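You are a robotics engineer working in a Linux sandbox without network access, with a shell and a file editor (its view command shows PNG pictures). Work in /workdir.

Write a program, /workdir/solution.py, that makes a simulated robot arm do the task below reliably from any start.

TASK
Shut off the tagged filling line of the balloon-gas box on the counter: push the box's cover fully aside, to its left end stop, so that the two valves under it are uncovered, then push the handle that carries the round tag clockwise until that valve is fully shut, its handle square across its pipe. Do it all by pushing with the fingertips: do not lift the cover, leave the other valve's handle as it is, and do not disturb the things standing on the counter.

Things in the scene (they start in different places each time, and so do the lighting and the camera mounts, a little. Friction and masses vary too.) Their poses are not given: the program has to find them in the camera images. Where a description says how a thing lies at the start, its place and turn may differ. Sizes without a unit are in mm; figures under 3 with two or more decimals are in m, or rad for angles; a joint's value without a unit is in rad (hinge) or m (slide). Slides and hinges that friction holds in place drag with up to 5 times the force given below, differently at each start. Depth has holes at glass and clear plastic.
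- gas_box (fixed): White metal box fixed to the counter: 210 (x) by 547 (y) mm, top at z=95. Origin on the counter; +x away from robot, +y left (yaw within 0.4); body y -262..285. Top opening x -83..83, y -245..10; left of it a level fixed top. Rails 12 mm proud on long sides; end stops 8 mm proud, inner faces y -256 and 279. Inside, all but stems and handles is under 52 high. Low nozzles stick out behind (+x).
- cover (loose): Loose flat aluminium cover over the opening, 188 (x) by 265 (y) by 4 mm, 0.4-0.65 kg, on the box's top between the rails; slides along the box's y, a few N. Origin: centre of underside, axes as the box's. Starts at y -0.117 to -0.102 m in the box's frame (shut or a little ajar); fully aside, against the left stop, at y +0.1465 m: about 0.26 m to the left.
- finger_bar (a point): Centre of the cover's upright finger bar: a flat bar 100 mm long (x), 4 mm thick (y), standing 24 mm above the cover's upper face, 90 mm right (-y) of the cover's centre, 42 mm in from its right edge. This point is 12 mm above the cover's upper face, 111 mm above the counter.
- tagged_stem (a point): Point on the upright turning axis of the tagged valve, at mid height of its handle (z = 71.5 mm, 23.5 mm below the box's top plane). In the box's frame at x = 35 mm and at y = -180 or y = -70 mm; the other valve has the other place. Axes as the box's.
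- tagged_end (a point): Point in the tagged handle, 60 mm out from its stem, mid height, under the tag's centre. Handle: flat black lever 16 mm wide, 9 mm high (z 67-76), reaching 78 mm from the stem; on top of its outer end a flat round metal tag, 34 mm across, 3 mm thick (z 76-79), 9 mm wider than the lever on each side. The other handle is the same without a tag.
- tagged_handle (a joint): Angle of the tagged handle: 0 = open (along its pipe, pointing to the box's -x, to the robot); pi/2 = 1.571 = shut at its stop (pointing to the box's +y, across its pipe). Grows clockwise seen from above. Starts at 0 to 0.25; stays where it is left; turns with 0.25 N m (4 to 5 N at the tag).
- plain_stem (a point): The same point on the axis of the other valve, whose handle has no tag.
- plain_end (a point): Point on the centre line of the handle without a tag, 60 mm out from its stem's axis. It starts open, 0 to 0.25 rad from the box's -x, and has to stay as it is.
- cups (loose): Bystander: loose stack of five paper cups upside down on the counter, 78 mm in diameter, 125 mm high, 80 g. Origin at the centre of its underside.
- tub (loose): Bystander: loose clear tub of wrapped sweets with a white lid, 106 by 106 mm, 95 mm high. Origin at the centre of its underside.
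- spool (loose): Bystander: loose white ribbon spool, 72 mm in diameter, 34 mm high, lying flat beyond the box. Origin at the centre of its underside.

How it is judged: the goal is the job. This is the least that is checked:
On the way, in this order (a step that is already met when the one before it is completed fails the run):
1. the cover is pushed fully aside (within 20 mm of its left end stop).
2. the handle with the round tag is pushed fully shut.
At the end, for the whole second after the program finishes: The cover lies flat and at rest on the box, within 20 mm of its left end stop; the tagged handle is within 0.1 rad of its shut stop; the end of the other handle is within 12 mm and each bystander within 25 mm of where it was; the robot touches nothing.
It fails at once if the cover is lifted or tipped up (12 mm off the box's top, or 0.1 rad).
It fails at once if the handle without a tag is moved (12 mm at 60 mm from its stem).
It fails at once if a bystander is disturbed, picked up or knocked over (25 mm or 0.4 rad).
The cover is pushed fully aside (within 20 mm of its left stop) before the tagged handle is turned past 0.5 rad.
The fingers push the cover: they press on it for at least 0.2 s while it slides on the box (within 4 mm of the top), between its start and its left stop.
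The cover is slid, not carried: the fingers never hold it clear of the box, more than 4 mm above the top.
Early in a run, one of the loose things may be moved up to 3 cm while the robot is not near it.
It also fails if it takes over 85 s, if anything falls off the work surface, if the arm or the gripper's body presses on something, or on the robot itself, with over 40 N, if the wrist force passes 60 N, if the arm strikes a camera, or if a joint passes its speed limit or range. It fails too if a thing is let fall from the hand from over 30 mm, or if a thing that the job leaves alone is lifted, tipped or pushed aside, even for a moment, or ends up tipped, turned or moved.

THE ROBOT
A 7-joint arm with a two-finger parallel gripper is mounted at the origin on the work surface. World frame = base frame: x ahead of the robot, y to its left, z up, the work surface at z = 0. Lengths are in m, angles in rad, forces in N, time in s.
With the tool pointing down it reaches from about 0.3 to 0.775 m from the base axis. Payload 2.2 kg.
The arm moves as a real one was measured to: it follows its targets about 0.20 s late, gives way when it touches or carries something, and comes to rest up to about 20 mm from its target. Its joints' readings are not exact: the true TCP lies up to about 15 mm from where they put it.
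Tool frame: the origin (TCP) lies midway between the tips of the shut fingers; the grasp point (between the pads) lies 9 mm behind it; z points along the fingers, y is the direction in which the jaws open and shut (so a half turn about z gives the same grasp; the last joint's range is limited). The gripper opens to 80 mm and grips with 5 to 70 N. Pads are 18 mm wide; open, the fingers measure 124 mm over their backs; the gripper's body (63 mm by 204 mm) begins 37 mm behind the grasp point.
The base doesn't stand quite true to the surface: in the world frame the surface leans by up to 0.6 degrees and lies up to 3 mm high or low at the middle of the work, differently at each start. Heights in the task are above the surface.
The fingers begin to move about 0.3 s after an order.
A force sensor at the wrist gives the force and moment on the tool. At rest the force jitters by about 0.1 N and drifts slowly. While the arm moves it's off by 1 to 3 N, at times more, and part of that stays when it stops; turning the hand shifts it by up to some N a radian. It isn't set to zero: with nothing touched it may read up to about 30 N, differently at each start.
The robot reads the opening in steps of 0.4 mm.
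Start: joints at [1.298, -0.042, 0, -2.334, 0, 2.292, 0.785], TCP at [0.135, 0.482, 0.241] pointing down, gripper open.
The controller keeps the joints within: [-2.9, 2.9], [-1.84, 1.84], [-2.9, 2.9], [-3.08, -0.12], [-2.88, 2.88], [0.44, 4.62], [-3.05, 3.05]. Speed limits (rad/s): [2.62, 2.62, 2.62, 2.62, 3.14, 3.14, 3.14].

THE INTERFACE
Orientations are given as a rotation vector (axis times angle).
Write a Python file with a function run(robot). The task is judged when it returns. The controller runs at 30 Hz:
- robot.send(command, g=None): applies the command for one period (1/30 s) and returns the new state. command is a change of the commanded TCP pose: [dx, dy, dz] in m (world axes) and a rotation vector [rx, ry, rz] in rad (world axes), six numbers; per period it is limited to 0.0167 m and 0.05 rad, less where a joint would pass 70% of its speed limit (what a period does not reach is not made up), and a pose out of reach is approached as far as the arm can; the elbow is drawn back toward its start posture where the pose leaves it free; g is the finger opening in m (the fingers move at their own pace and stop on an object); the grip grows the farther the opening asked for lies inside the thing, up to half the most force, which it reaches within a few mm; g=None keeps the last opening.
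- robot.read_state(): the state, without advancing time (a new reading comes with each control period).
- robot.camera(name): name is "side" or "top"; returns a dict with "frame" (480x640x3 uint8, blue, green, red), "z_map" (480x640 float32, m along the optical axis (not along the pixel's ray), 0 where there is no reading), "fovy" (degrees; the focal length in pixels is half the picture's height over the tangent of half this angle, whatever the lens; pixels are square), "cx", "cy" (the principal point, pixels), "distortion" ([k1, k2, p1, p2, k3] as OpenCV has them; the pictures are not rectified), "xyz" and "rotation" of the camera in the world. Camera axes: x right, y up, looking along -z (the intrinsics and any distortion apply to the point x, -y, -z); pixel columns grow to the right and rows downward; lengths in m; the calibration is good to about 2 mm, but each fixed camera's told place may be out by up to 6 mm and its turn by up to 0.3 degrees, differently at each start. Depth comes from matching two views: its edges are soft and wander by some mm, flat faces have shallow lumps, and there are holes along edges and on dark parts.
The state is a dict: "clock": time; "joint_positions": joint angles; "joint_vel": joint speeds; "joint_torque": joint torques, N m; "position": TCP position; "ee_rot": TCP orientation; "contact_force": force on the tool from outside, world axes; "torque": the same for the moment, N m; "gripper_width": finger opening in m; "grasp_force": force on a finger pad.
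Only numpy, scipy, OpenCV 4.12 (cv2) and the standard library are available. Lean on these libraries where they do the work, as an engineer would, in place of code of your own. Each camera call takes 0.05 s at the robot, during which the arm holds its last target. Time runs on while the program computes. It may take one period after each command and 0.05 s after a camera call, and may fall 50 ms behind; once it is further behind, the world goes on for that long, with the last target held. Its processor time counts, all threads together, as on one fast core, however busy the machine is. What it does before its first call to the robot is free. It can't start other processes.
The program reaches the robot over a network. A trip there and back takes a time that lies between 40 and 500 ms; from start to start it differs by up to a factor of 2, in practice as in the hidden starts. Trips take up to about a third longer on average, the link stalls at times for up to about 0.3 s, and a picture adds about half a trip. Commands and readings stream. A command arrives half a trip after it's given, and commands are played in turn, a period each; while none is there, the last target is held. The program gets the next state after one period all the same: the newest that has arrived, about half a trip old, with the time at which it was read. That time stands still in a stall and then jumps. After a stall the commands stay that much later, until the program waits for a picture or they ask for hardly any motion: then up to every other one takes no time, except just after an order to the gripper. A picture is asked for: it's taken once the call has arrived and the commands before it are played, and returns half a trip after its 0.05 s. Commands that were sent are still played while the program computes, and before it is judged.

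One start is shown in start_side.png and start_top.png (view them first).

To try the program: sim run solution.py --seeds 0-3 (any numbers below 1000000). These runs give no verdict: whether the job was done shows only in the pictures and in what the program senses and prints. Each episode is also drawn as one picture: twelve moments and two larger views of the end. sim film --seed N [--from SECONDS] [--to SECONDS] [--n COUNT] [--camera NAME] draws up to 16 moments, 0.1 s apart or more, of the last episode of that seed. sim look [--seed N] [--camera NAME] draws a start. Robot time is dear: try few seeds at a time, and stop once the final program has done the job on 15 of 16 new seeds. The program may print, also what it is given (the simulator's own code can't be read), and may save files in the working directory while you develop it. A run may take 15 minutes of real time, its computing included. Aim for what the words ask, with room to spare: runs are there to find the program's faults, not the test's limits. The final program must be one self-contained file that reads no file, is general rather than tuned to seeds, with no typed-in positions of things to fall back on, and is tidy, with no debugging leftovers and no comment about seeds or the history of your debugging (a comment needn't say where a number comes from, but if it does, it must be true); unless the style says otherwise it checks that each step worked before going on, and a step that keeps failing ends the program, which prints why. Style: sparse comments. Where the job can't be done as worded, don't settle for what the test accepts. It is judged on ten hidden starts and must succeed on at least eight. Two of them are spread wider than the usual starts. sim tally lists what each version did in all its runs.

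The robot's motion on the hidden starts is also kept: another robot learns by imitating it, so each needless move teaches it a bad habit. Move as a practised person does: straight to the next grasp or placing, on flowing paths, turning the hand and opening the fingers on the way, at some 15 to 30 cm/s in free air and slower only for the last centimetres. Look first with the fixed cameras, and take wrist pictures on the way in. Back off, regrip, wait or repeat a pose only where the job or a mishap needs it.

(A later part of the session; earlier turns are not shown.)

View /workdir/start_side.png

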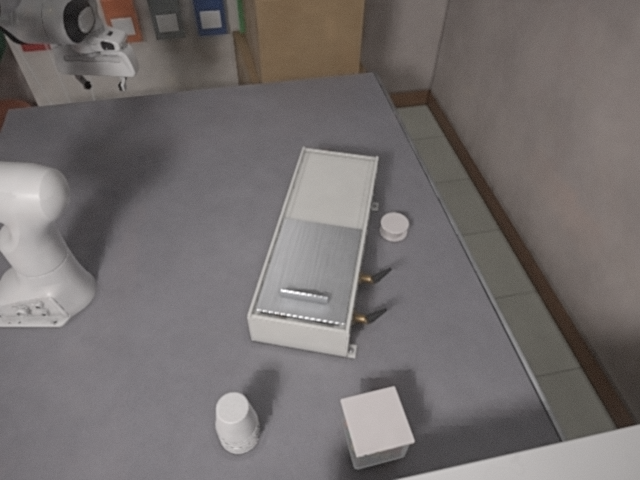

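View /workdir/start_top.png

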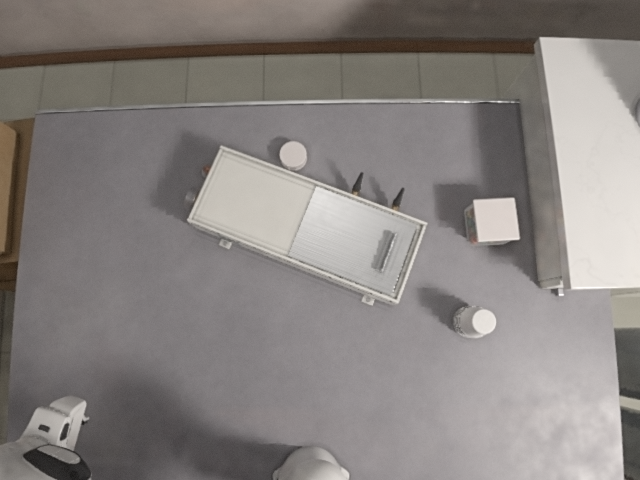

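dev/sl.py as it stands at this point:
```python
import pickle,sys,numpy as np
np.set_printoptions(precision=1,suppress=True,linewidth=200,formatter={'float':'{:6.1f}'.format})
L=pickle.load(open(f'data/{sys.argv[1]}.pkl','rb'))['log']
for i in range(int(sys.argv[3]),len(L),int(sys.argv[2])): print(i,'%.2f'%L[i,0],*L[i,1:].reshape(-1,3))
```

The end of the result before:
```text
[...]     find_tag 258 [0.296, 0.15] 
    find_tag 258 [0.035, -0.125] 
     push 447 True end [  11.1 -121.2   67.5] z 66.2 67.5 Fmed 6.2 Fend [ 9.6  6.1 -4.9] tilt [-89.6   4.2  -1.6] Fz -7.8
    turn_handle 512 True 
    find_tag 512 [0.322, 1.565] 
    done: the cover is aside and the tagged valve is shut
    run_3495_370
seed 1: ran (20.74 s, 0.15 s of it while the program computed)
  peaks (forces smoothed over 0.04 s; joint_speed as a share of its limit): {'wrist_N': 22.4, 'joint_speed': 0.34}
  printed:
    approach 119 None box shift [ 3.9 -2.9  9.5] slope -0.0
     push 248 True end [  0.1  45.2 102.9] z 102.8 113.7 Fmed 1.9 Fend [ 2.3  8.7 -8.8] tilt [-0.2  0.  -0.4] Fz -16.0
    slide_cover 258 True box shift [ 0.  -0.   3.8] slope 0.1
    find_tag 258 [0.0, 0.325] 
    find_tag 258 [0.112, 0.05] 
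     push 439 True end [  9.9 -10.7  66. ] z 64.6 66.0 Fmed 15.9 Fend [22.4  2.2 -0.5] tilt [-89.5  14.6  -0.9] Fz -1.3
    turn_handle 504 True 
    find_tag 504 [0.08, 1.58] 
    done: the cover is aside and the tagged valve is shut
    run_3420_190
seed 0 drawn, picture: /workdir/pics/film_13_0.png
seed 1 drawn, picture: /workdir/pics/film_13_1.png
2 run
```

```bash
cd /workdir; python3 dev/sl.py run_3495_370 4 150 | cut -c1-175; python3 dev/sl.py run_3420_190 4 300 |cut -c1-175
```

View /workdir/pics/film_13_1.png

```text
150 6.39 [   0.0 -202.0  109.0] [  -2.9 -231.8  116.1] [   0.0    0.0    0.0] [  -0.1    0.8    0.4] [   0.2    0.2   -0.0] [   0.2    0.3    0.3] [   2.0   -2.8   -1.0]
154 6.50 [  -0.0 -191.4  109.0] [  -2.2 -225.0  111.0] [   0.0    0.0    0.0] [   0.8    0.5    0.6] [   0.1    0.2   -0.1] [   0.2    0.3    0.3] [   2.5   -2.6   -1.0]
158 6.68 [   0.0 -175.7  108.6] [  -1.5 -210.8  108.2] [   0.0    0.0    0.0] [  -0.5   -0.5    0.1] [   0.1    0.3    0.1] [   0.2    0.3    0.3] [   2.8   -2.6   -1.1]
162 6.81 [  -0.0 -155.1  106.0] [  -1.0 -202.5  108.5] [   0.0    0.0   -1.0] [  -0.1    1.4    0.9] [  -0.1    0.2    0.3] [   0.2    0.3    0.3] [  -0.1   -2.8   -1.3]
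166 6.93 [  -0.0 -134.2  101.9] [  -0.7 -196.2  108.5] [   0.0    0.0   -3.6] [   0.0    1.6    0.1] [  -0.2    0.1    0.2] [   0.2    0.3    0.3] [  -0.9   -2.9   -1.1]
170 7.08 [   0.0 -113.0   99.3] [  -1.0 -185.4  108.5] [   0.0    0.0   -4.5] [   0.1    1.8    0.1] [  -0.1    0.2    0.0] [   0.2    0.3    0.3] [  -1.2   -2.7   -1.2]
174 7.21 [   0.0  -91.7   99.0] [  -0.7 -169.2  108.3] [   0.0    0.0   -4.5] [   0.5    2.5   -2.8] [  -0.1    0.1    0.0] [   0.2    0.3    0.3] [  -2.4   -2.4   -0.9]
178 7.33 [  -0.0  -70.6   99.0] [  -1.0 -150.3  106.4] [   0.0    0.1   -4.5] [  -0.3    2.3   -2.7] [  -0.1    0.1    0.1] [   0.2    0.3    0.3] [  -1.7   -2.9   -1.1]
182 7.47 [   0.0  -50.2   99.0] [  -2.6 -127.6  100.7] [   0.0    0.6   -4.5] [   0.4    1.6   -2.4] [  -0.1    0.2    0.0] [   0.2    0.3    0.3] [  -1.3   -2.7   -1.2]
186 7.60 [  -0.0  -28.0   99.0] [  -2.0 -108.2  100.0] [   0.0    0.2   -4.5] [  -0.2    1.8   -2.5] [  -0.0    0.2   -0.1] [   0.2    0.3    0.3] [  -1.4   -3.3   -1.1]
190 7.71 [   0.0   -7.8   99.0] [  -2.1  -91.9  100.0] [   0.0    0.7   -4.5] [   0.6    1.7   -3.4] [   0.1    0.3   -0.1] [   0.2    0.3    0.3] [  -1.8   -3.3   -1.1]
194 7.86 [   0.0    9.7   99.0] [  -2.3  -69.8  100.1] [   0.0    1.3   -4.5] [  -0.6    2.2   -4.4] [   0.1    0.4   -0.1] [   0.2    0.3    0.3] [  -1.9   -3.5   -1.2]
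198 8.00 [   0.0   20.8   99.0] [  -2.6  -47.8  100.2] [   0.0    1.9   -4.5] [   0.6    2.7   -3.8] [   0.1    0.4   -0.1] [   0.2    0.3    0.3] [  -1.9   -3.3   -1.2]
202 8.14 [  -0.0   28.4   99.0] [  -2.9  -25.2  100.4] [   0.0    1.6   -4.5] [   0.6    2.7   -3.7] [   0.0    0.4   -0.1] [   0.2    0.3    0.3] [  -1.6   -3.2   -1.3]
206 8.28 [  -0.0   33.5   99.0] [  -3.2   -3.2  100.5] [   0.0    1.2   -4.5] [  -0.3    1.6   -3.5] [   0.1    0.3   -0.1] [   0.2    0.3    0.3] [  -1.1   -3.3   -1.4]
210 8.39 [  -0.0   36.7   99.0] [  -3.2   10.8  100.5] [   0.0    1.6   -4.5] [   0.2    1.9   -4.6] [   0.1    0.3   -0.1] [   0.2    0.3    0.3] [  -1.1   -2.9   -1.5]
214 8.53 [  -0.0   39.9   99.0] [  -2.6   22.9  100.6] [   0.0    2.0   -4.5] [   0.3    1.3   -4.2] [   0.1    0.2   -0.1] [   0.2    0.3    0.3] [  -1.1   -2.8   -1.5]
218 8.68 [   0.0   43.4   99.0] [  -1.6   28.7  100.6] [   0.0    2.0   -4.5] [   0.4    2.6   -4.5] [   0.0    0.2   -0.2] [   0.2    0.3    0.3] [  -1.6   -2.2   -1.1]
222 8.81 [  -0.0   47.0   99.0] [  -0.9   31.9  100.6] [   0.0    2.1   -4.5] [   0.4    2.5   -4.5] [   0.1    0.2   -0.2] [   0.2    0.3    0.3] [  -1.6   -2.1   -0.6]
226 8.93 [   0.0   50.3   99.0] [  -0.6   35.2  100.7] [   0.0    2.5   -4.5] [   1.0    2.9   -4.7] [   0.1    0.2   -0.1] [   0.2    0.3    0.3] [  -1.9   -2.4   -0.7]
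230 9.07 [   0.0   53.8   99.0] [  -0.5   39.0  100.7] [   0.0    2.7   -4.5] [   0.3    3.1   -4.7] [   0.1    0.2   -0.1] [   0.2    0.3    0.3] [  -1.8   -2.3   -0.9]
234 9.20 [   0.0   57.8   99.0] [  -0.5   42.6  100.7] [   0.0    2.8   -4.5] [  -0.1    2.9   -4.6] [   0.1    0.2   -0.1] [   0.2    0.3    0.3] [  -1.8   -2.4   -0.7]
238 9.28 [   0.0   61.1   99.0] [  -0.5   45.0  100.7] [   0.0    3.1   -4.5] [   0.0    2.6   -4.8] [   0.0    0.1   -0.1] [   0.2    0.3    0.3] [  -1.8   -2.4   -0.9]
242 9.45 [   0.0   63.4   99.0] [  -0.8   45.6  100.8] [   0.0    3.9   -4.5] [   1.4    6.3   -5.3] [  -0.0    0.3   -0.4] [   0.2    0.3    0.3] [  -9.0   -0.4   -0.7]
246 9.60 [   0.0   64.3   99.0] [  -1.0   45.8  100.8] [   0.0    5.4   -4.5] [   1.9    8.5   -6.0] [  -0.1    0.5   -0.7] [   0.2    0.3    0.3] [ -13.0    0.5   -0.7]
250 9.73 [  -0.2   60.2   99.6] [  -1.3   46.2  100.9] [   0.0    4.6   -3.5] [   2.5   10.5   -6.0] [  -0.2    0.6   -0.9] [   0.2    0.3    0.3] [ -16.8    1.2   -1.1]
254 9.88 [  -0.8   49.1  101.2] [  -1.6   46.4  101.0] [   0.0    1.3   -1.0] [   3.0   12.9   -6.5] [  -0.3    0.8   -1.2] [   0.2    0.3    0.3] [ -21.3    1.8   -1.0]
258 10.43 [  -1.1   45.1  100.5] [  -0.0   44.1   99.3] [   0.0    0.0    0.0] [  -0.0   -0.3    0.4] [  -0.1    0.1   -0.9] [   0.2    0.3    0.3] [   2.9   -2.5   -1.1]
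262 10.61 [  -1.1   41.9  103.6] [   0.8   41.9   99.7] [   0.0    0.0    0.0] [   0.0   -0.1    0.2] [  -0.1    0.0   -0.8] [   0.1    0.4    0.4] [   3.0   -2.6   -1.1]
266 10.69 [  -1.1   34.2  111.3] [   0.8   41.8   99.9] [   0.0    0.0    0.0] [  -0.0   -0.4   -0.1] [  -0.1   -0.0   -0.8] [  -0.1    0.6    0.5] [   3.2   -2.5   -1.0]
270 10.86 [  -1.5   21.9  119.9] [   0.4   42.1  100.1] [   0.0    0.0    0.0] [   0.3   -0.4    0.0] [  -0.1   -0.0   -0.8] [  -0.2    0.7    0.6] [   3.3   -2.5   -1.0]
274 10.97 [  -3.2    2.5  124.4] [   0.5   41.1  101.3] [   0.0    0.0    0.0] [   0.1   -0.7    0.6] [  -0.1   -0.0   -0.7] [  -0.3    0.8    0.8] [   3.3   -2.3   -1.2]
278 11.12 [  -6.3  -23.7  125.0] [   1.2   36.7  105.6] [   0.0    0.0    0.0] [   0.4   -0.3    0.7] [  -0.2   -0.0   -0.7] [  -0.4    0.9    0.9] [   3.4   -2.6   -1.1]
282 11.27 [  -9.7  -52.8  125.0] [   2.4   27.6  113.6] [   0.0    0.0    0.0] [   0.7   -0.7   -0.0] [  -0.3    0.1   -0.7] [  -0.6    1.0    1.0] [   3.5   -2.2   -1.0]
286 11.37 [ -13.1  -81.9  125.0] [   3.3   17.0  119.4] [   0.0    0.0    0.0] [   0.0   -0.4   -0.2] [  -0.6    0.0   -0.6] [  -0.6    1.0    1.0] [   3.7   -2.9   -1.0]
290 11.53 [ -16.5 -111.1  125.0] [   1.2   -9.8  124.4] [   0.0    0.0    0.0] [  -0.1   -0.4    0.0] [  -1.3    0.7   -0.5] [  -0.6    1.0    1.0] [   3.6   -2.9   -1.2]
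294 11.65 [ -20.0 -140.2  125.0] [  -1.4  -33.9  124.7] [   0.0    0.0    0.0] [  -0.8   -0.6   -0.9] [  -2.2    1.4   -0.4] [  -0.6    1.0    1.0] [   3.0   -3.1   -1.1]
298 11.80 [ -23.0 -166.2  125.0] [  -5.2  -68.1  124.0] [   0.0    0.0    0.0] [  -0.2   -0.4   -0.1] [  -3.5    2.2   -0.3] [  -0.6    1.0    1.0] [   2.8   -3.6   -1.2]
302 11.93 [ -25.3 -186.0  124.5] [  -9.0  -98.4  123.9] [   0.0    0.0    0.0] [  -2.0   -0.0    0.1] [  -4.8    2.9   -0.3] [  -0.6    1.0    1.0] [   2.7   -4.0   -1.4]
306 12.05 [ -26.9 -199.1  119.6] [ -12.6 -124.4  124.1] [   0.0    0.0    0.0] [  -0.4   -0.5    1.1] [  -6.0    3.4   -0.2] [  -0.6    1.0    1.0] [   2.5   -3.8   -1.2]
310 12.19 [ -27.8 -206.6  109.7] [ -17.0 -154.6  124.6] [   0.0    0.0    0.0] [  -1.1    0.5    0.0] [  -7.1    3.9   -0.2] [  -0.6    1.0    1.0] [   2.1   -4.1   -1.2]
314 12.33 [ -28.0 -208.9   95.6] [ -21.0 -179.8  125.0] [   0.0    0.0    0.0] [  -0.9   -0.1   -0.8] [  -7.9    4.2   -0.1] [  -0.6    1.0    1.0] [   1.6   -4.0   -1.4]
318 12.45 [ -28.0 -208.9   86.3] [ -23.9 -194.6  123.8] [   0.0    0.0    0.0] [   0.1    0.5   -1.0] [  -8.3    4.3   -0.0] [  -0.7    1.0    0.9] [   1.6   -4.2   -1.3]
322 12.59 [ -28.0 -208.9   78.3] [ -26.6 -204.9  117.3] [   0.0    0.0    0.0] [  -0.5   -0.4   -0.3] [  -8.6    4.2    0.1] [  -0.8    1.1    0.8] [   1.9   -4.1   -1.3]
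326 12.72 [ -28.0 -208.9   70.3] [ -29.0 -209.6  106.6] [   0.0    0.0    0.0] [  -0.7    0.1   -0.5] [  -8.7    4.2    0.1] [  -0.8    1.2    0.8] [   2.0   -4.3   -1.3]
330 12.87 [ -28.0 -208.9   65.6] [ -30.5 -210.7   93.5] [   0.0    0.0    0.0] [  -0.6    0.2    0.2] [  -8.7    4.2    0.0] [  -0.7    1.3    0.8] [   1.9   -4.1   -1.4]
334 12.97 [ -28.0 -208.6   65.0] [ -31.0 -209.9   85.6] [   0.0    0.3    0.0] [  -0.3   -0.2   -0.7] [  -8.6    4.2   -0.0] [  -0.6    1.4    0.8] [   2.1   -4.5   -1.3]
338 13.13 [ -27.3 -204.0   65.0] [ -31.6 -208.5   75.0] [   0.1    0.6    0.0] [   0.3   -0.2   -0.5] [  -8.6    4.2   -0.0] [  -0.6    1.4    0.8] [   2.2   -4.3   -1.4]
342 13.26 [ -26.3 -197.6   65.0] [ -32.0 -208.2   68.6] [   0.0    0.3    0.0] [   0.4   -0.2    0.3] [  -8.6    4.2   -0.0] [  -0.6    1.4    0.8] [   2.0   -4.4   -1.4]
346 13.40 [ -27.5 -191.6   65.0] [ -32.6 -208.1   64.7] [   0.1    0.2    0.0] [   0.6   -0.0    0.0] [  -8.6    4.3   -0.0] [  -0.6    1.4    0.8] [   2.0   -4.2   -1.4]
350 13.53 [ -28.3 -185.4   65.0] [ -31.6 -205.1   64.9] [   0.0    0.1    0.0] [   0.9   -0.3   -0.1] [  -8.6    4.2    0.1] [  -0.6    1.4    0.8] [   1.9   -3.8   -1.2]
354 13.63 [ -28.6 -179.3   65.0] [ -28.9 -199.6   66.1] [   0.0    0.0    0.0] [   0.2    0.2    0.3] [  -8.6    4.0    0.3] [  -0.6    1.4    0.8] [   2.2   -4.4   -1.1]
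358 13.80 [ -28.2 -173.3   65.0] [ -27.7 -194.1   66.5] [   0.0    0.0    0.0] [   1.8    4.8   -2.4] [ -11.7    3.9    0.2] [  -0.6    1.4    0.7] [  -7.5   -0.1   -0.2]
362 13.90 [ -27.5 -168.2   65.0] [ -28.1 -193.9   66.3] [   0.3    0.4    0.0] [   5.2    5.3   -6.0] [ -14.9    3.9   -0.0] [  -0.6    1.4    0.6] [  -7.7    7.7    0.3]
366 14.05 [ -26.8 -165.3   65.0] [ -29.1 -190.3   66.2] [   1.2    1.5    0.0] [   5.5    4.7   -7.1] [ -20.7    4.0   -0.2] [  -0.6    1.4    0.5] [  -7.6   10.1    0.3]
370 14.20 [ -25.6 -161.0   65.0] [ -30.0 -183.5   66.5] [   1.7    2.0    0.0] [  -0.9    4.7   -0.7] [ -26.7    4.1   -0.3] [  -0.6    1.4    0.4] [  -8.2   -2.9   -0.3]
374 14.29 [ -23.8 -155.8   65.0] [ -30.1 -179.8   66.5] [   2.1    2.0    0.0] [  -1.0    4.6   -1.8] [ -30.3    4.2   -0.4] [  -0.6    1.4    0.3] [  -8.0   -1.5   -0.5]
378 14.47 [ -21.8 -151.5   65.0] [ -29.3 -172.3   66.6] [   2.7    2.2    0.0] [  -1.0    5.0   -1.1] [ -35.5    4.1   -0.4] [  -0.6    1.4    0.2] [  -7.8   -0.2   -0.5]
382 14.57 [ -19.0 -146.5   65.0] [ -28.5 -168.4   66.6] [   3.0    2.0    0.0] [  -1.0    5.3   -1.2] [ -38.2    4.1   -0.3] [  -0.6    1.4    0.1] [  -7.8    0.3   -0.3]
386 14.73 [ -15.9 -142.0   65.0] [ -26.8 -161.8   66.7] [   3.4    1.9    0.0] [  -1.0    5.6   -1.1] [ -43.4    4.1   -0.3] [  -0.6    1.4   -0.0] [  -7.8    1.0   -0.4]
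390 14.87 [ -12.2 -137.4   65.0] [ -24.7 -156.3   66.7] [   3.6    1.6    0.0] [  -0.8    5.9   -0.3] [ -47.8    4.1   -0.2] [  -0.6    1.4   -0.1] [  -7.4    1.9   -0.3]
394 15.01 [  -8.6 -133.7   65.0] [ -22.2 -150.9   66.8] [   4.1    1.4    0.0] [  -1.0    6.0   -0.8] [ -52.8    4.0   -0.2] [  -0.6    1.4   -0.2] [  -7.0    2.6   -0.4]
398 15.12 [  -4.2 -130.0   65.0] [ -19.9 -147.0   66.8] [   4.3    1.1    0.0] [  -0.9    5.3   -1.2] [ -56.6    4.0   -0.2] [  -0.6    1.4   -0.4] [  -6.5    3.2   -0.4]
402 15.27 [   0.4 -126.7   65.0] [ -16.4 -141.7   66.9] [   4.4    0.7    0.0] [  -1.2    5.8   -0.9] [ -62.4    4.1   -0.2] [  -0.6    1.4   -0.5] [  -6.2    3.7   -0.4]
406 15.37 [   3.0 -125.1   65.0] [ -13.7 -138.3   67.0] [   4.7    0.5    0.0] [  -1.7    6.3   -0.7] [ -66.1    4.0   -0.2] [  -0.6    1.4   -0.6] [  -5.9    4.2   -0.3]
410 15.51 [   5.5 -123.7   65.0] [  -9.6 -134.0   67.1] [   5.2    0.3    0.0] [  -1.6    6.3   -1.0] [ -71.5    4.1   -0.2] [  -0.6    1.4   -0.7] [  -5.2    4.9   -0.5]
414 15.67 [   9.2 -122.0   65.0] [  -4.5 -129.5   67.2] [   5.2    0.0    0.0] [  -2.1    6.0   -0.7] [ -77.4    4.1   -0.2] [  -0.6    1.4   -0.9] [  -4.4    5.6   -0.5]
418 15.79 [  13.2 -122.0   65.0] [  -0.7 -126.8   67.3] [   5.2    0.0    0.0] [  -1.9    5.9   -1.0] [ -81.1    4.0   -0.2] [  -0.6    1.4   -1.0] [  -3.9    5.6   -0.4]
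422 15.90 [  16.9 -122.0   65.0] [   2.1 -125.2   67.3] [   5.3    0.0    0.0] [  -1.6    5.8   -1.0] [ -83.5    4.0   -0.2] [  -0.6    1.4   -1.2] [  -2.8    6.1   -0.2]
426 16.06 [  20.8 -122.0   65.0] [   6.0 -123.0   67.4] [   5.4    0.0    0.0] [  -2.0    6.4   -1.3] [ -87.3    4.0   -0.2] [  -0.6    1.4   -1.3] [  -2.6    6.3   -0.3]
430 16.20 [  24.7 -122.0   65.0] [   9.8 -121.6   67.4] [   5.4    0.0    0.0] [  -1.5    6.1   -0.8] [ -89.0    4.1   -0.1] [  -0.6    1.4   -1.5] [  -0.9    6.9   -0.4]
434 16.33 [  28.1 -122.0   65.0] [  10.8 -121.3   67.4] [   5.7    0.0    0.0] [   2.8    6.3   -2.5] [ -89.4    4.1   -0.4] [  -0.6    1.4   -1.7] [  -1.4   14.7    0.2]
438 16.40 [  29.3 -122.0   65.0] [  10.9 -121.3   67.4] [   7.0    0.0    0.0] [   4.5    6.6   -3.8] [ -89.4    4.1   -0.6] [  -0.6    1.4   -1.8] [  -1.4   17.8    0.4]
442 16.61 [  29.8 -122.0   65.0] [  11.0 -121.3   67.5] [   8.8    0.0    0.0] [   7.2    6.1   -4.1] [ -89.5    4.1   -1.3] [  -0.6    1.4   -2.0] [  -1.7   24.3    0.8]
446 16.72 [  30.0 -122.0   65.0] [  11.1 -121.2   67.5] [  10.6    0.0    0.0] [   9.6    6.1   -4.9] [ -89.6    4.2   -1.6] [  -0.6    1.4   -2.1] [  -1.8   28.3    1.1]
450 16.85 [  22.6 -121.7   65.9] [  11.2 -121.3   67.6] [   6.9    0.0    0.0] [  11.5    6.4   -5.4] [ -89.4    4.3   -1.9] [  -0.6    1.4   -2.2] [  -2.1   32.9    1.5]
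454 16.97 [  11.3 -121.3   67.3] [  11.3 -121.3   67.6] [   1.1    0.0    0.0] [  13.1    7.0   -5.4] [ -89.3    4.3   -2.1] [  -0.6    1.4   -2.2] [  -2.2   36.3    1.6]
458 17.13 [   8.5 -121.2   68.1] [  11.4 -121.3   67.6] [   0.0    0.0    0.0] [  15.0    6.7   -6.5] [ -89.1    4.3   -2.1] [  -0.6    1.4   -2.2] [  -2.4   40.5    2.0]
462 17.27 [   4.6 -121.2   72.1] [  10.8 -121.2   67.4] [   0.0    0.0    0.0] [   5.5    7.5   -4.7] [ -89.3    4.3   -2.0] [  -0.6    1.4   -2.2] [  -3.7   21.1    0.7]
466 17.40 [   2.4 -121.2   80.6] [  10.0 -120.9   67.2] [   0.0    0.0    0.0] [  -5.8    7.2   -0.4] [ -90.0    4.2   -1.0] [  -0.6    1.4   -2.2] [  -2.8   -3.2   -1.1]
470 17.52 [   1.3 -121.2   95.7] [   8.1 -119.0   65.7] [   0.0    0.0    0.0] [  -6.0    5.9    0.9] [ -90.3    4.3   -0.5] [  -0.6    1.3   -2.2] [  -1.6   -3.7   -1.1]
474 17.66 [   1.1 -121.2  113.1] [   5.2 -118.0   65.4] [   0.0    0.0    0.0] [  -5.8    6.0    0.7] [ -90.3    4.1   -0.5] [  -0.4    1.1   -2.0] [  -1.7   -3.4   -1.0]
478 17.79 [   1.1 -119.8  126.2] [   3.5 -118.7   69.5] [   0.0    0.0    0.0] [  -6.3    6.1    0.3] [ -90.0    3.7   -0.4] [  -0.2    1.0   -1.8] [  -1.4   -3.8   -0.9]
482 17.91 [   1.1 -115.4  137.3] [   2.5 -118.7   77.9] [   0.0    0.0    0.0] [  -6.4    5.7    0.9] [ -89.9    3.5   -0.3] [  -0.2    0.8   -1.8] [  -1.4   -3.6   -0.9]
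486 18.06 [   1.1 -108.1  145.9] [   2.4 -117.8   95.9] [   0.0    0.0    0.0] [  -5.9    5.9    0.3] [ -89.8    3.5   -0.3] [  -0.2    0.6   -1.8] [  -1.2   -3.6   -0.8]
490 18.18 [   1.1  -97.5  152.5] [   2.7 -117.4  113.0] [   0.0    0.0    0.0] [  -6.1    7.0    0.5] [ -89.8    3.6   -0.2] [  -0.3    0.4   -1.8] [  -1.5   -3.7   -1.0]
494 18.33 [   1.1  -84.8  156.7] [   2.1 -116.3  129.8] [   0.0    0.0    0.0] [  -6.9    6.4   -0.7] [ -89.8    3.7   -0.2] [  -0.3    0.1   -1.7] [  -1.7   -3.9   -1.0]
498 18.38 [   1.1  -68.2  159.8] [   1.8 -115.6  133.5] [   0.0    0.0    0.0] [  -6.5    5.8   -1.1] [ -89.9    3.7   -0.1] [  -0.4    0.0   -1.7] [  -1.6   -3.6   -0.9]
502 18.60 [   1.1  -52.7  162.7] [   1.1 -104.8  147.8] [   0.0    0.0    0.0] [  -5.7    6.3    0.1] [ -89.9    3.8   -0.2] [  -0.4   -0.0   -1.7] [  -1.8   -3.5   -0.9]
506 18.72 [   1.1  -43.3  164.4] [   0.6  -95.7  152.5] [   0.0    0.0    0.0] [  -6.2    6.3   -0.3] [ -89.9    4.0   -0.2] [  -0.4   -0.1   -1.6] [  -1.5   -3.5   -1.0]
510 18.83 [   1.1  -40.0  165.0] [  -0.4  -85.8  155.8] [   0.0    0.0    0.0] [  -5.9    5.6   -0.1] [ -89.9    4.0   -0.2] [  -0.4   -0.1   -1.6] [  -1.8   -3.6   -1.0]
300 11.98 [ -24.7 -104.5  102.8] [ -16.2  -67.6  126.2] [   0.0    0.0    0.0] [  -0.0    1.7    0.4] [  -2.2    3.0   -0.2] [   0.7    1.2    1.0] [  -2.4   -0.7   -0.5]
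304 12.12 [ -24.8 -105.1   90.7] [ -20.4  -86.7  125.4] [   0.0    0.0    0.0] [  -0.7    0.6    0.6] [  -2.6    3.4   -0.1] [   0.7    1.2    1.0] [  -2.4   -1.0   -0.6]
308 12.26 [ -24.8 -105.1   82.7] [ -23.6  -96.8  122.8] [   0.0    0.0    0.0] [  -0.1   -0.2   -0.3] [  -2.7    3.7    0.1] [   0.7    1.3    0.9] [  -2.2   -1.0   -0.4]
312 12.40 [ -24.8 -105.1   74.7] [ -25.7 -102.9  114.8] [   0.0    0.0    0.0] [  -0.2    0.7   -0.8] [  -2.8    3.9    0.1] [   0.8    1.4    0.7] [  -2.0   -1.2   -0.4]
316 12.53 [ -24.8 -105.1   67.3] [ -26.9 -105.3  102.3] [   0.0    0.0    0.0] [   0.1    0.3   -0.1] [  -2.9    4.1    0.1] [   0.9    1.5    0.6] [  -2.0   -1.0   -0.6]
320 12.64 [ -24.8 -105.1   65.0] [ -27.3 -105.6   91.9] [   0.0    0.0    0.0] [  -0.2   -0.2    0.1] [  -2.9    4.2    0.1] [   1.0    1.6    0.6] [  -1.7   -1.3   -0.6]
324 12.81 [ -24.7 -102.7   65.0] [ -27.8 -105.7   79.6] [   0.0    0.4    0.0] [  -0.1   -0.1    0.4] [  -2.9    4.2    0.0] [   1.1    1.6    0.6] [  -1.9   -1.3   -0.5]
328 12.93 [ -24.4  -97.1   65.0] [ -28.0 -105.8   72.5] [   0.0    0.5    0.0] [  -0.5    0.1   -0.1] [  -2.9    4.2   -0.0] [   1.1    1.6    0.6] [  -1.7   -1.3   -0.5]
332 13.06 [ -24.9  -91.4   65.0] [ -28.3 -105.6   67.0] [   0.0    0.6    0.0] [   0.1   -0.0    0.4] [  -2.9    4.2   -0.0] [   1.1    1.6    0.6] [  -1.9   -1.2   -0.5]
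336 13.21 [ -26.7  -85.3   65.0] [ -28.2 -104.2   64.6] [   0.1    0.4    0.0] [   0.2    0.5   -0.3] [  -2.8    4.3    0.0] [   1.1    1.6    0.6] [  -2.0   -1.2   -0.2]
340 13.33 [ -27.9  -78.8   65.0] [ -27.4  -99.9   64.6] [   0.0    0.1    0.0] [  -0.4    0.6    0.1] [  -2.9    4.2    0.1] [   1.1    1.6    0.6] [  -2.1   -1.2   -0.6]
344 13.44 [ -28.5  -72.8   65.0] [ -26.4  -94.2   64.6] [   0.0    0.1    0.0] [   0.5    0.1    0.6] [  -3.0    4.2    0.2] [   1.1    1.6    0.7] [  -1.5   -1.3   -0.2]
348 13.53 [ -28.5  -67.2   65.0] [ -26.4  -92.3   64.6] [   0.1    0.3    0.0] [   0.5    2.2    0.2] [  -4.7    4.2   -0.0] [   1.1    1.6    0.7] [  -4.5   -0.9   -0.3]
352 13.67 [ -28.3  -64.6   65.0] [ -27.1  -92.0   64.7] [   0.9    1.7    0.0] [   0.1    6.0    0.2] [  -9.3    4.2   -0.3] [   1.1    1.6    0.7] [ -12.7   -0.0    0.5]
356 13.86 [ -28.2  -63.4   65.0] [ -28.2  -91.7   64.8] [   2.1    3.7    0.0] [   1.5    9.7    1.8] [ -17.2    4.1   -0.7] [   1.1    1.6    0.7] [ -20.1    0.3    1.1]
360 14.00 [ -28.1  -62.7   65.0] [ -29.5  -91.4   64.8] [   3.5    5.8    0.0] [   2.7   12.2    0.1] [ -23.0    4.4   -1.0] [   1.1    1.6    0.8] [ -23.5    2.0    1.5]
364 14.14 [ -28.0  -61.3   65.0] [ -30.7  -88.3   64.8] [   4.8    7.6    0.0] [   4.6   12.1    0.0] [ -27.1    4.9   -1.0] [   1.1    1.6    0.8] [ -23.7    5.2    2.0]
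368 14.28 [ -27.5  -58.5   65.0] [ -31.3  -83.8   64.8] [   6.0    8.6    0.0] [   6.9   12.0   -0.4] [ -29.1    5.4   -1.1] [   1.1    1.6    0.8] [ -23.3    8.7    2.5]
372 14.38 [ -26.7  -54.8   65.0] [ -31.5  -80.0   64.8] [   7.1    9.1    0.0] [   7.9   11.9   -0.1] [ -30.0    5.7   -1.1] [   1.1    1.6    0.8] [ -23.0   10.8    2.6]
376 14.49 [ -25.7  -51.0   65.0] [ -31.2  -74.8   64.8] [   8.3    9.4    0.0] [   8.3   11.5    0.8] [ -30.8    5.9   -1.0] [   1.1    1.6    0.8] [ -23.3   12.1    2.7]
380 14.65 [ -23.8  -45.8   65.0] [ -30.7  -67.6   64.8] [   9.3    8.8    0.0] [   9.2   11.8    0.7] [ -32.6    6.4   -0.8] [   1.1    1.6    0.8] [ -22.3   13.1    2.8]
384 14.76 [ -21.5  -40.8   65.0] [ -30.0  -62.6   64.8] [  10.2    8.1    0.0] [   9.5   10.9    1.4] [ -34.8    7.0   -0.7] [   1.1    1.6    0.8] [ -21.5   14.1    2.8]
388 14.93 [ -18.1  -35.1   65.0] [ -28.1  -54.5   64.9] [  10.7    6.8    0.0] [  11.5   10.5    1.4] [ -38.8    8.2   -0.5] [   1.1    1.6    0.8] [ -20.0   16.0    3.3]
392 15.04 [ -14.3  -29.9   65.0] [ -26.5  -49.4   64.9] [  11.1    5.6    0.0] [  11.9    9.9    1.6] [ -42.0    9.2   -0.4] [   1.1    1.6    0.9] [ -19.2   16.8    3.5]
396 15.21 [ -11.1  -26.2   65.0] [ -23.5  -42.0   65.0] [  11.4    4.7    0.0] [  13.7    9.3    2.2] [ -47.8   10.8   -0.3] [   1.1    1.6    0.9] [ -17.3   18.5    4.0]
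400 15.31 [  -7.8  -23.0   65.0] [ -21.0  -37.5   65.1] [  11.5    3.8    0.0] [  13.9    8.2    2.2] [ -51.5   11.7   -0.3] [   1.1    1.6    0.9] [ -16.6   19.0    4.5]
404 15.46 [  -4.6  -20.3   65.0] [ -16.8  -31.2   65.3] [  11.6    3.0    0.0] [  15.4    7.5    1.0] [ -57.8   13.0   -0.2] [   1.1    1.6    0.8] [ -13.9   20.7    4.7]
408 15.53 [  -1.4  -17.9   65.0] [ -14.7  -28.4   65.4] [  11.8    2.2    0.0] [  15.1    6.5    1.5] [ -60.9   13.6   -0.3] [   1.1    1.6    0.8] [ -13.8   20.1    4.6]
412 15.72 [   1.9  -15.7   65.0] [ -10.0  -23.5   65.5] [  11.9    1.5    0.0] [  16.8    4.9    0.9] [ -67.2   14.3   -0.4] [   1.1    1.6    0.8] [  -9.7   22.9    5.3]
416 15.86 [   6.9  -13.0   65.0] [  -5.2  -19.7   65.5] [  11.2    0.4    0.0] [  17.6    4.4    0.7] [ -71.4   14.3   -0.2] [   1.1    1.6    0.8] [  -9.2   22.4    5.1]
420 16.01 [  12.0  -12.0   65.0] [  -0.9  -16.7   65.6] [  10.5    0.0    0.0] [  17.5    4.2    0.0] [ -75.8   14.3   -0.1] [   1.1    1.6    0.7] [  -7.1   23.0    4.7]
424 16.09 [  16.7  -12.0   65.0] [   1.3  -15.3   65.7] [  10.2    0.0    0.0] [  18.2    3.6    0.8] [ -78.0   14.3   -0.0] [   1.1    1.6    0.7] [  -6.4   23.2    4.7]
428 16.27 [  19.6  -12.0   65.0] [   6.4  -12.7   65.7] [  10.7    0.0    0.0] [  17.9    0.5    0.5] [ -83.5   14.5   -0.1] [   1.1    1.6    0.6] [  -3.3   23.9    4.9]
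432 16.41 [  24.5  -12.0   65.0] [   9.0  -11.2   65.9] [  10.3    0.0    0.0] [  18.3    1.0    1.1] [ -87.7   14.5   -0.4] [   1.1    1.6    0.6] [  -2.7   23.7    4.5]
436 16.51 [  27.2  -12.0   65.0] [   9.8  -10.8   65.9] [  11.0    0.0    0.0] [  22.3    2.2   -1.3] [ -88.9   14.5   -0.7] [   1.1    1.6    0.5] [  -4.5   30.7    6.7]
440 16.66 [  25.8  -11.9   65.1] [   9.9  -10.6   66.0] [  10.4    0.0    0.0] [  23.7    1.7   -1.6] [ -89.7   14.6   -1.1] [   1.1    1.6    0.5] [  -4.0   33.6    7.6]
444 16.77 [  14.9  -11.1   65.7] [   9.9  -10.7   66.1] [   4.1    0.0    0.0] [  25.4    1.8   -2.0] [ -89.8   14.5   -1.5] [   1.1    1.6    0.5] [  -3.6   37.0    8.2]
448 16.93 [   7.9  -10.7   66.0] [  10.0  -10.7   66.2] [   0.0    0.0    0.0] [  28.3    1.8   -2.8] [ -89.8   14.3   -2.2] [   1.1    1.6    0.5] [  -3.1   43.5   10.0]
452 17.02 [   5.6  -10.7   68.2] [  10.0  -10.6   66.2] [   0.0    0.0    0.0] [  28.8    1.8   -3.1] [ -89.8   14.3   -2.5] [   1.1    1.6    0.5] [  -2.9   43.7    9.8]
456 17.21 [   2.1  -10.7   74.0] [   9.2  -10.4   65.7] [   0.0    0.0    0.0] [  14.4    1.7   -1.1] [ -90.0   14.8   -2.0] [   1.1    1.6    0.5] [  -4.9   15.5    2.9]
460 17.33 [   0.5  -10.7   85.8] [   8.9  -10.2   65.3] [   0.0    0.0    0.0] [   7.2    2.1    1.4] [ -90.2   14.9   -1.0] [   1.1    1.5    0.5] [  -4.9    0.7   -1.4]
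464 17.46 [  -0.1  -10.7  103.6] [   8.3   -9.0   65.4] [   0.0    0.0    0.0] [   6.5    1.7    0.7] [ -90.2   15.1   -0.4] [   1.1    1.5    0.5] [  -4.6    0.4   -1.6]
468 17.53 [  -0.1  -10.4  118.9] [   7.4   -8.2   66.1] [   0.0    0.0    0.0] [   6.3    1.5    1.2] [ -90.2   15.1   -0.3] [   1.1    1.4    0.5] [  -4.8    0.4   -1.7]
472 17.73 [  -0.1   -7.7  131.0] [   4.5   -7.8   74.3] [   0.0    0.0    0.0] [   6.4    1.3    1.4] [ -90.1   15.2   -0.2] [   1.0    1.2    0.5] [  -4.9    0.9   -1.5]
476 17.87 [  -0.1   -2.1  141.0] [   3.6   -7.9   87.4] [   0.0    0.0    0.0] [   6.1    1.9    1.1] [ -89.9   14.9   -0.3] [   0.9    1.0    0.5] [  -4.8    0.7   -1.4]
480 18.00 [  -0.1    6.3  148.7] [   3.7   -7.5  105.7] [   0.0    0.0    0.0] [   6.6    1.6    0.5] [ -89.8   14.7   -0.3] [   0.6    0.8    0.5] [  -4.5    0.6   -1.6]
484 18.11 [  -0.1   17.2  154.2] [   3.6   -7.2  120.1] [   0.0    0.0    0.0] [   6.0    1.9    0.3] [ -89.8   14.7   -0.2] [   0.4    0.6    0.5] [  -4.6    0.5   -1.6]
488 18.27 [  -0.1   32.1  157.9] [   2.5   -5.7  135.9] [   0.0    0.0    0.0] [   6.5    1.9    0.5] [ -89.9   14.7   -0.2] [   0.1    0.5    0.5] [  -4.7    0.8   -1.5]
492 18.37 [  -0.1   50.1  161.3] [   1.9   -2.5  143.0] [   0.0    0.0    0.0] [   6.6    2.2    0.8] [ -89.9   14.7   -0.2] [  -0.0    0.5    0.5] [  -4.8    0.7   -1.5]
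496 18.53 [  -0.1   62.6  163.6] [   1.1    8.3  151.6] [   0.0    0.0    0.0] [   7.2    2.0   -0.1] [ -90.0   15.0   -0.2] [  -0.1    0.6    0.4] [  -4.8    0.6   -1.6]
500 18.67 [  -0.1   69.1  164.8] [   0.7   21.1  156.2] [   0.0    0.0    0.0] [   6.4    2.5    0.8] [ -89.9   15.1   -0.2] [  -0.2    0.6    0.3] [  -4.8    0.6   -1.4]
```

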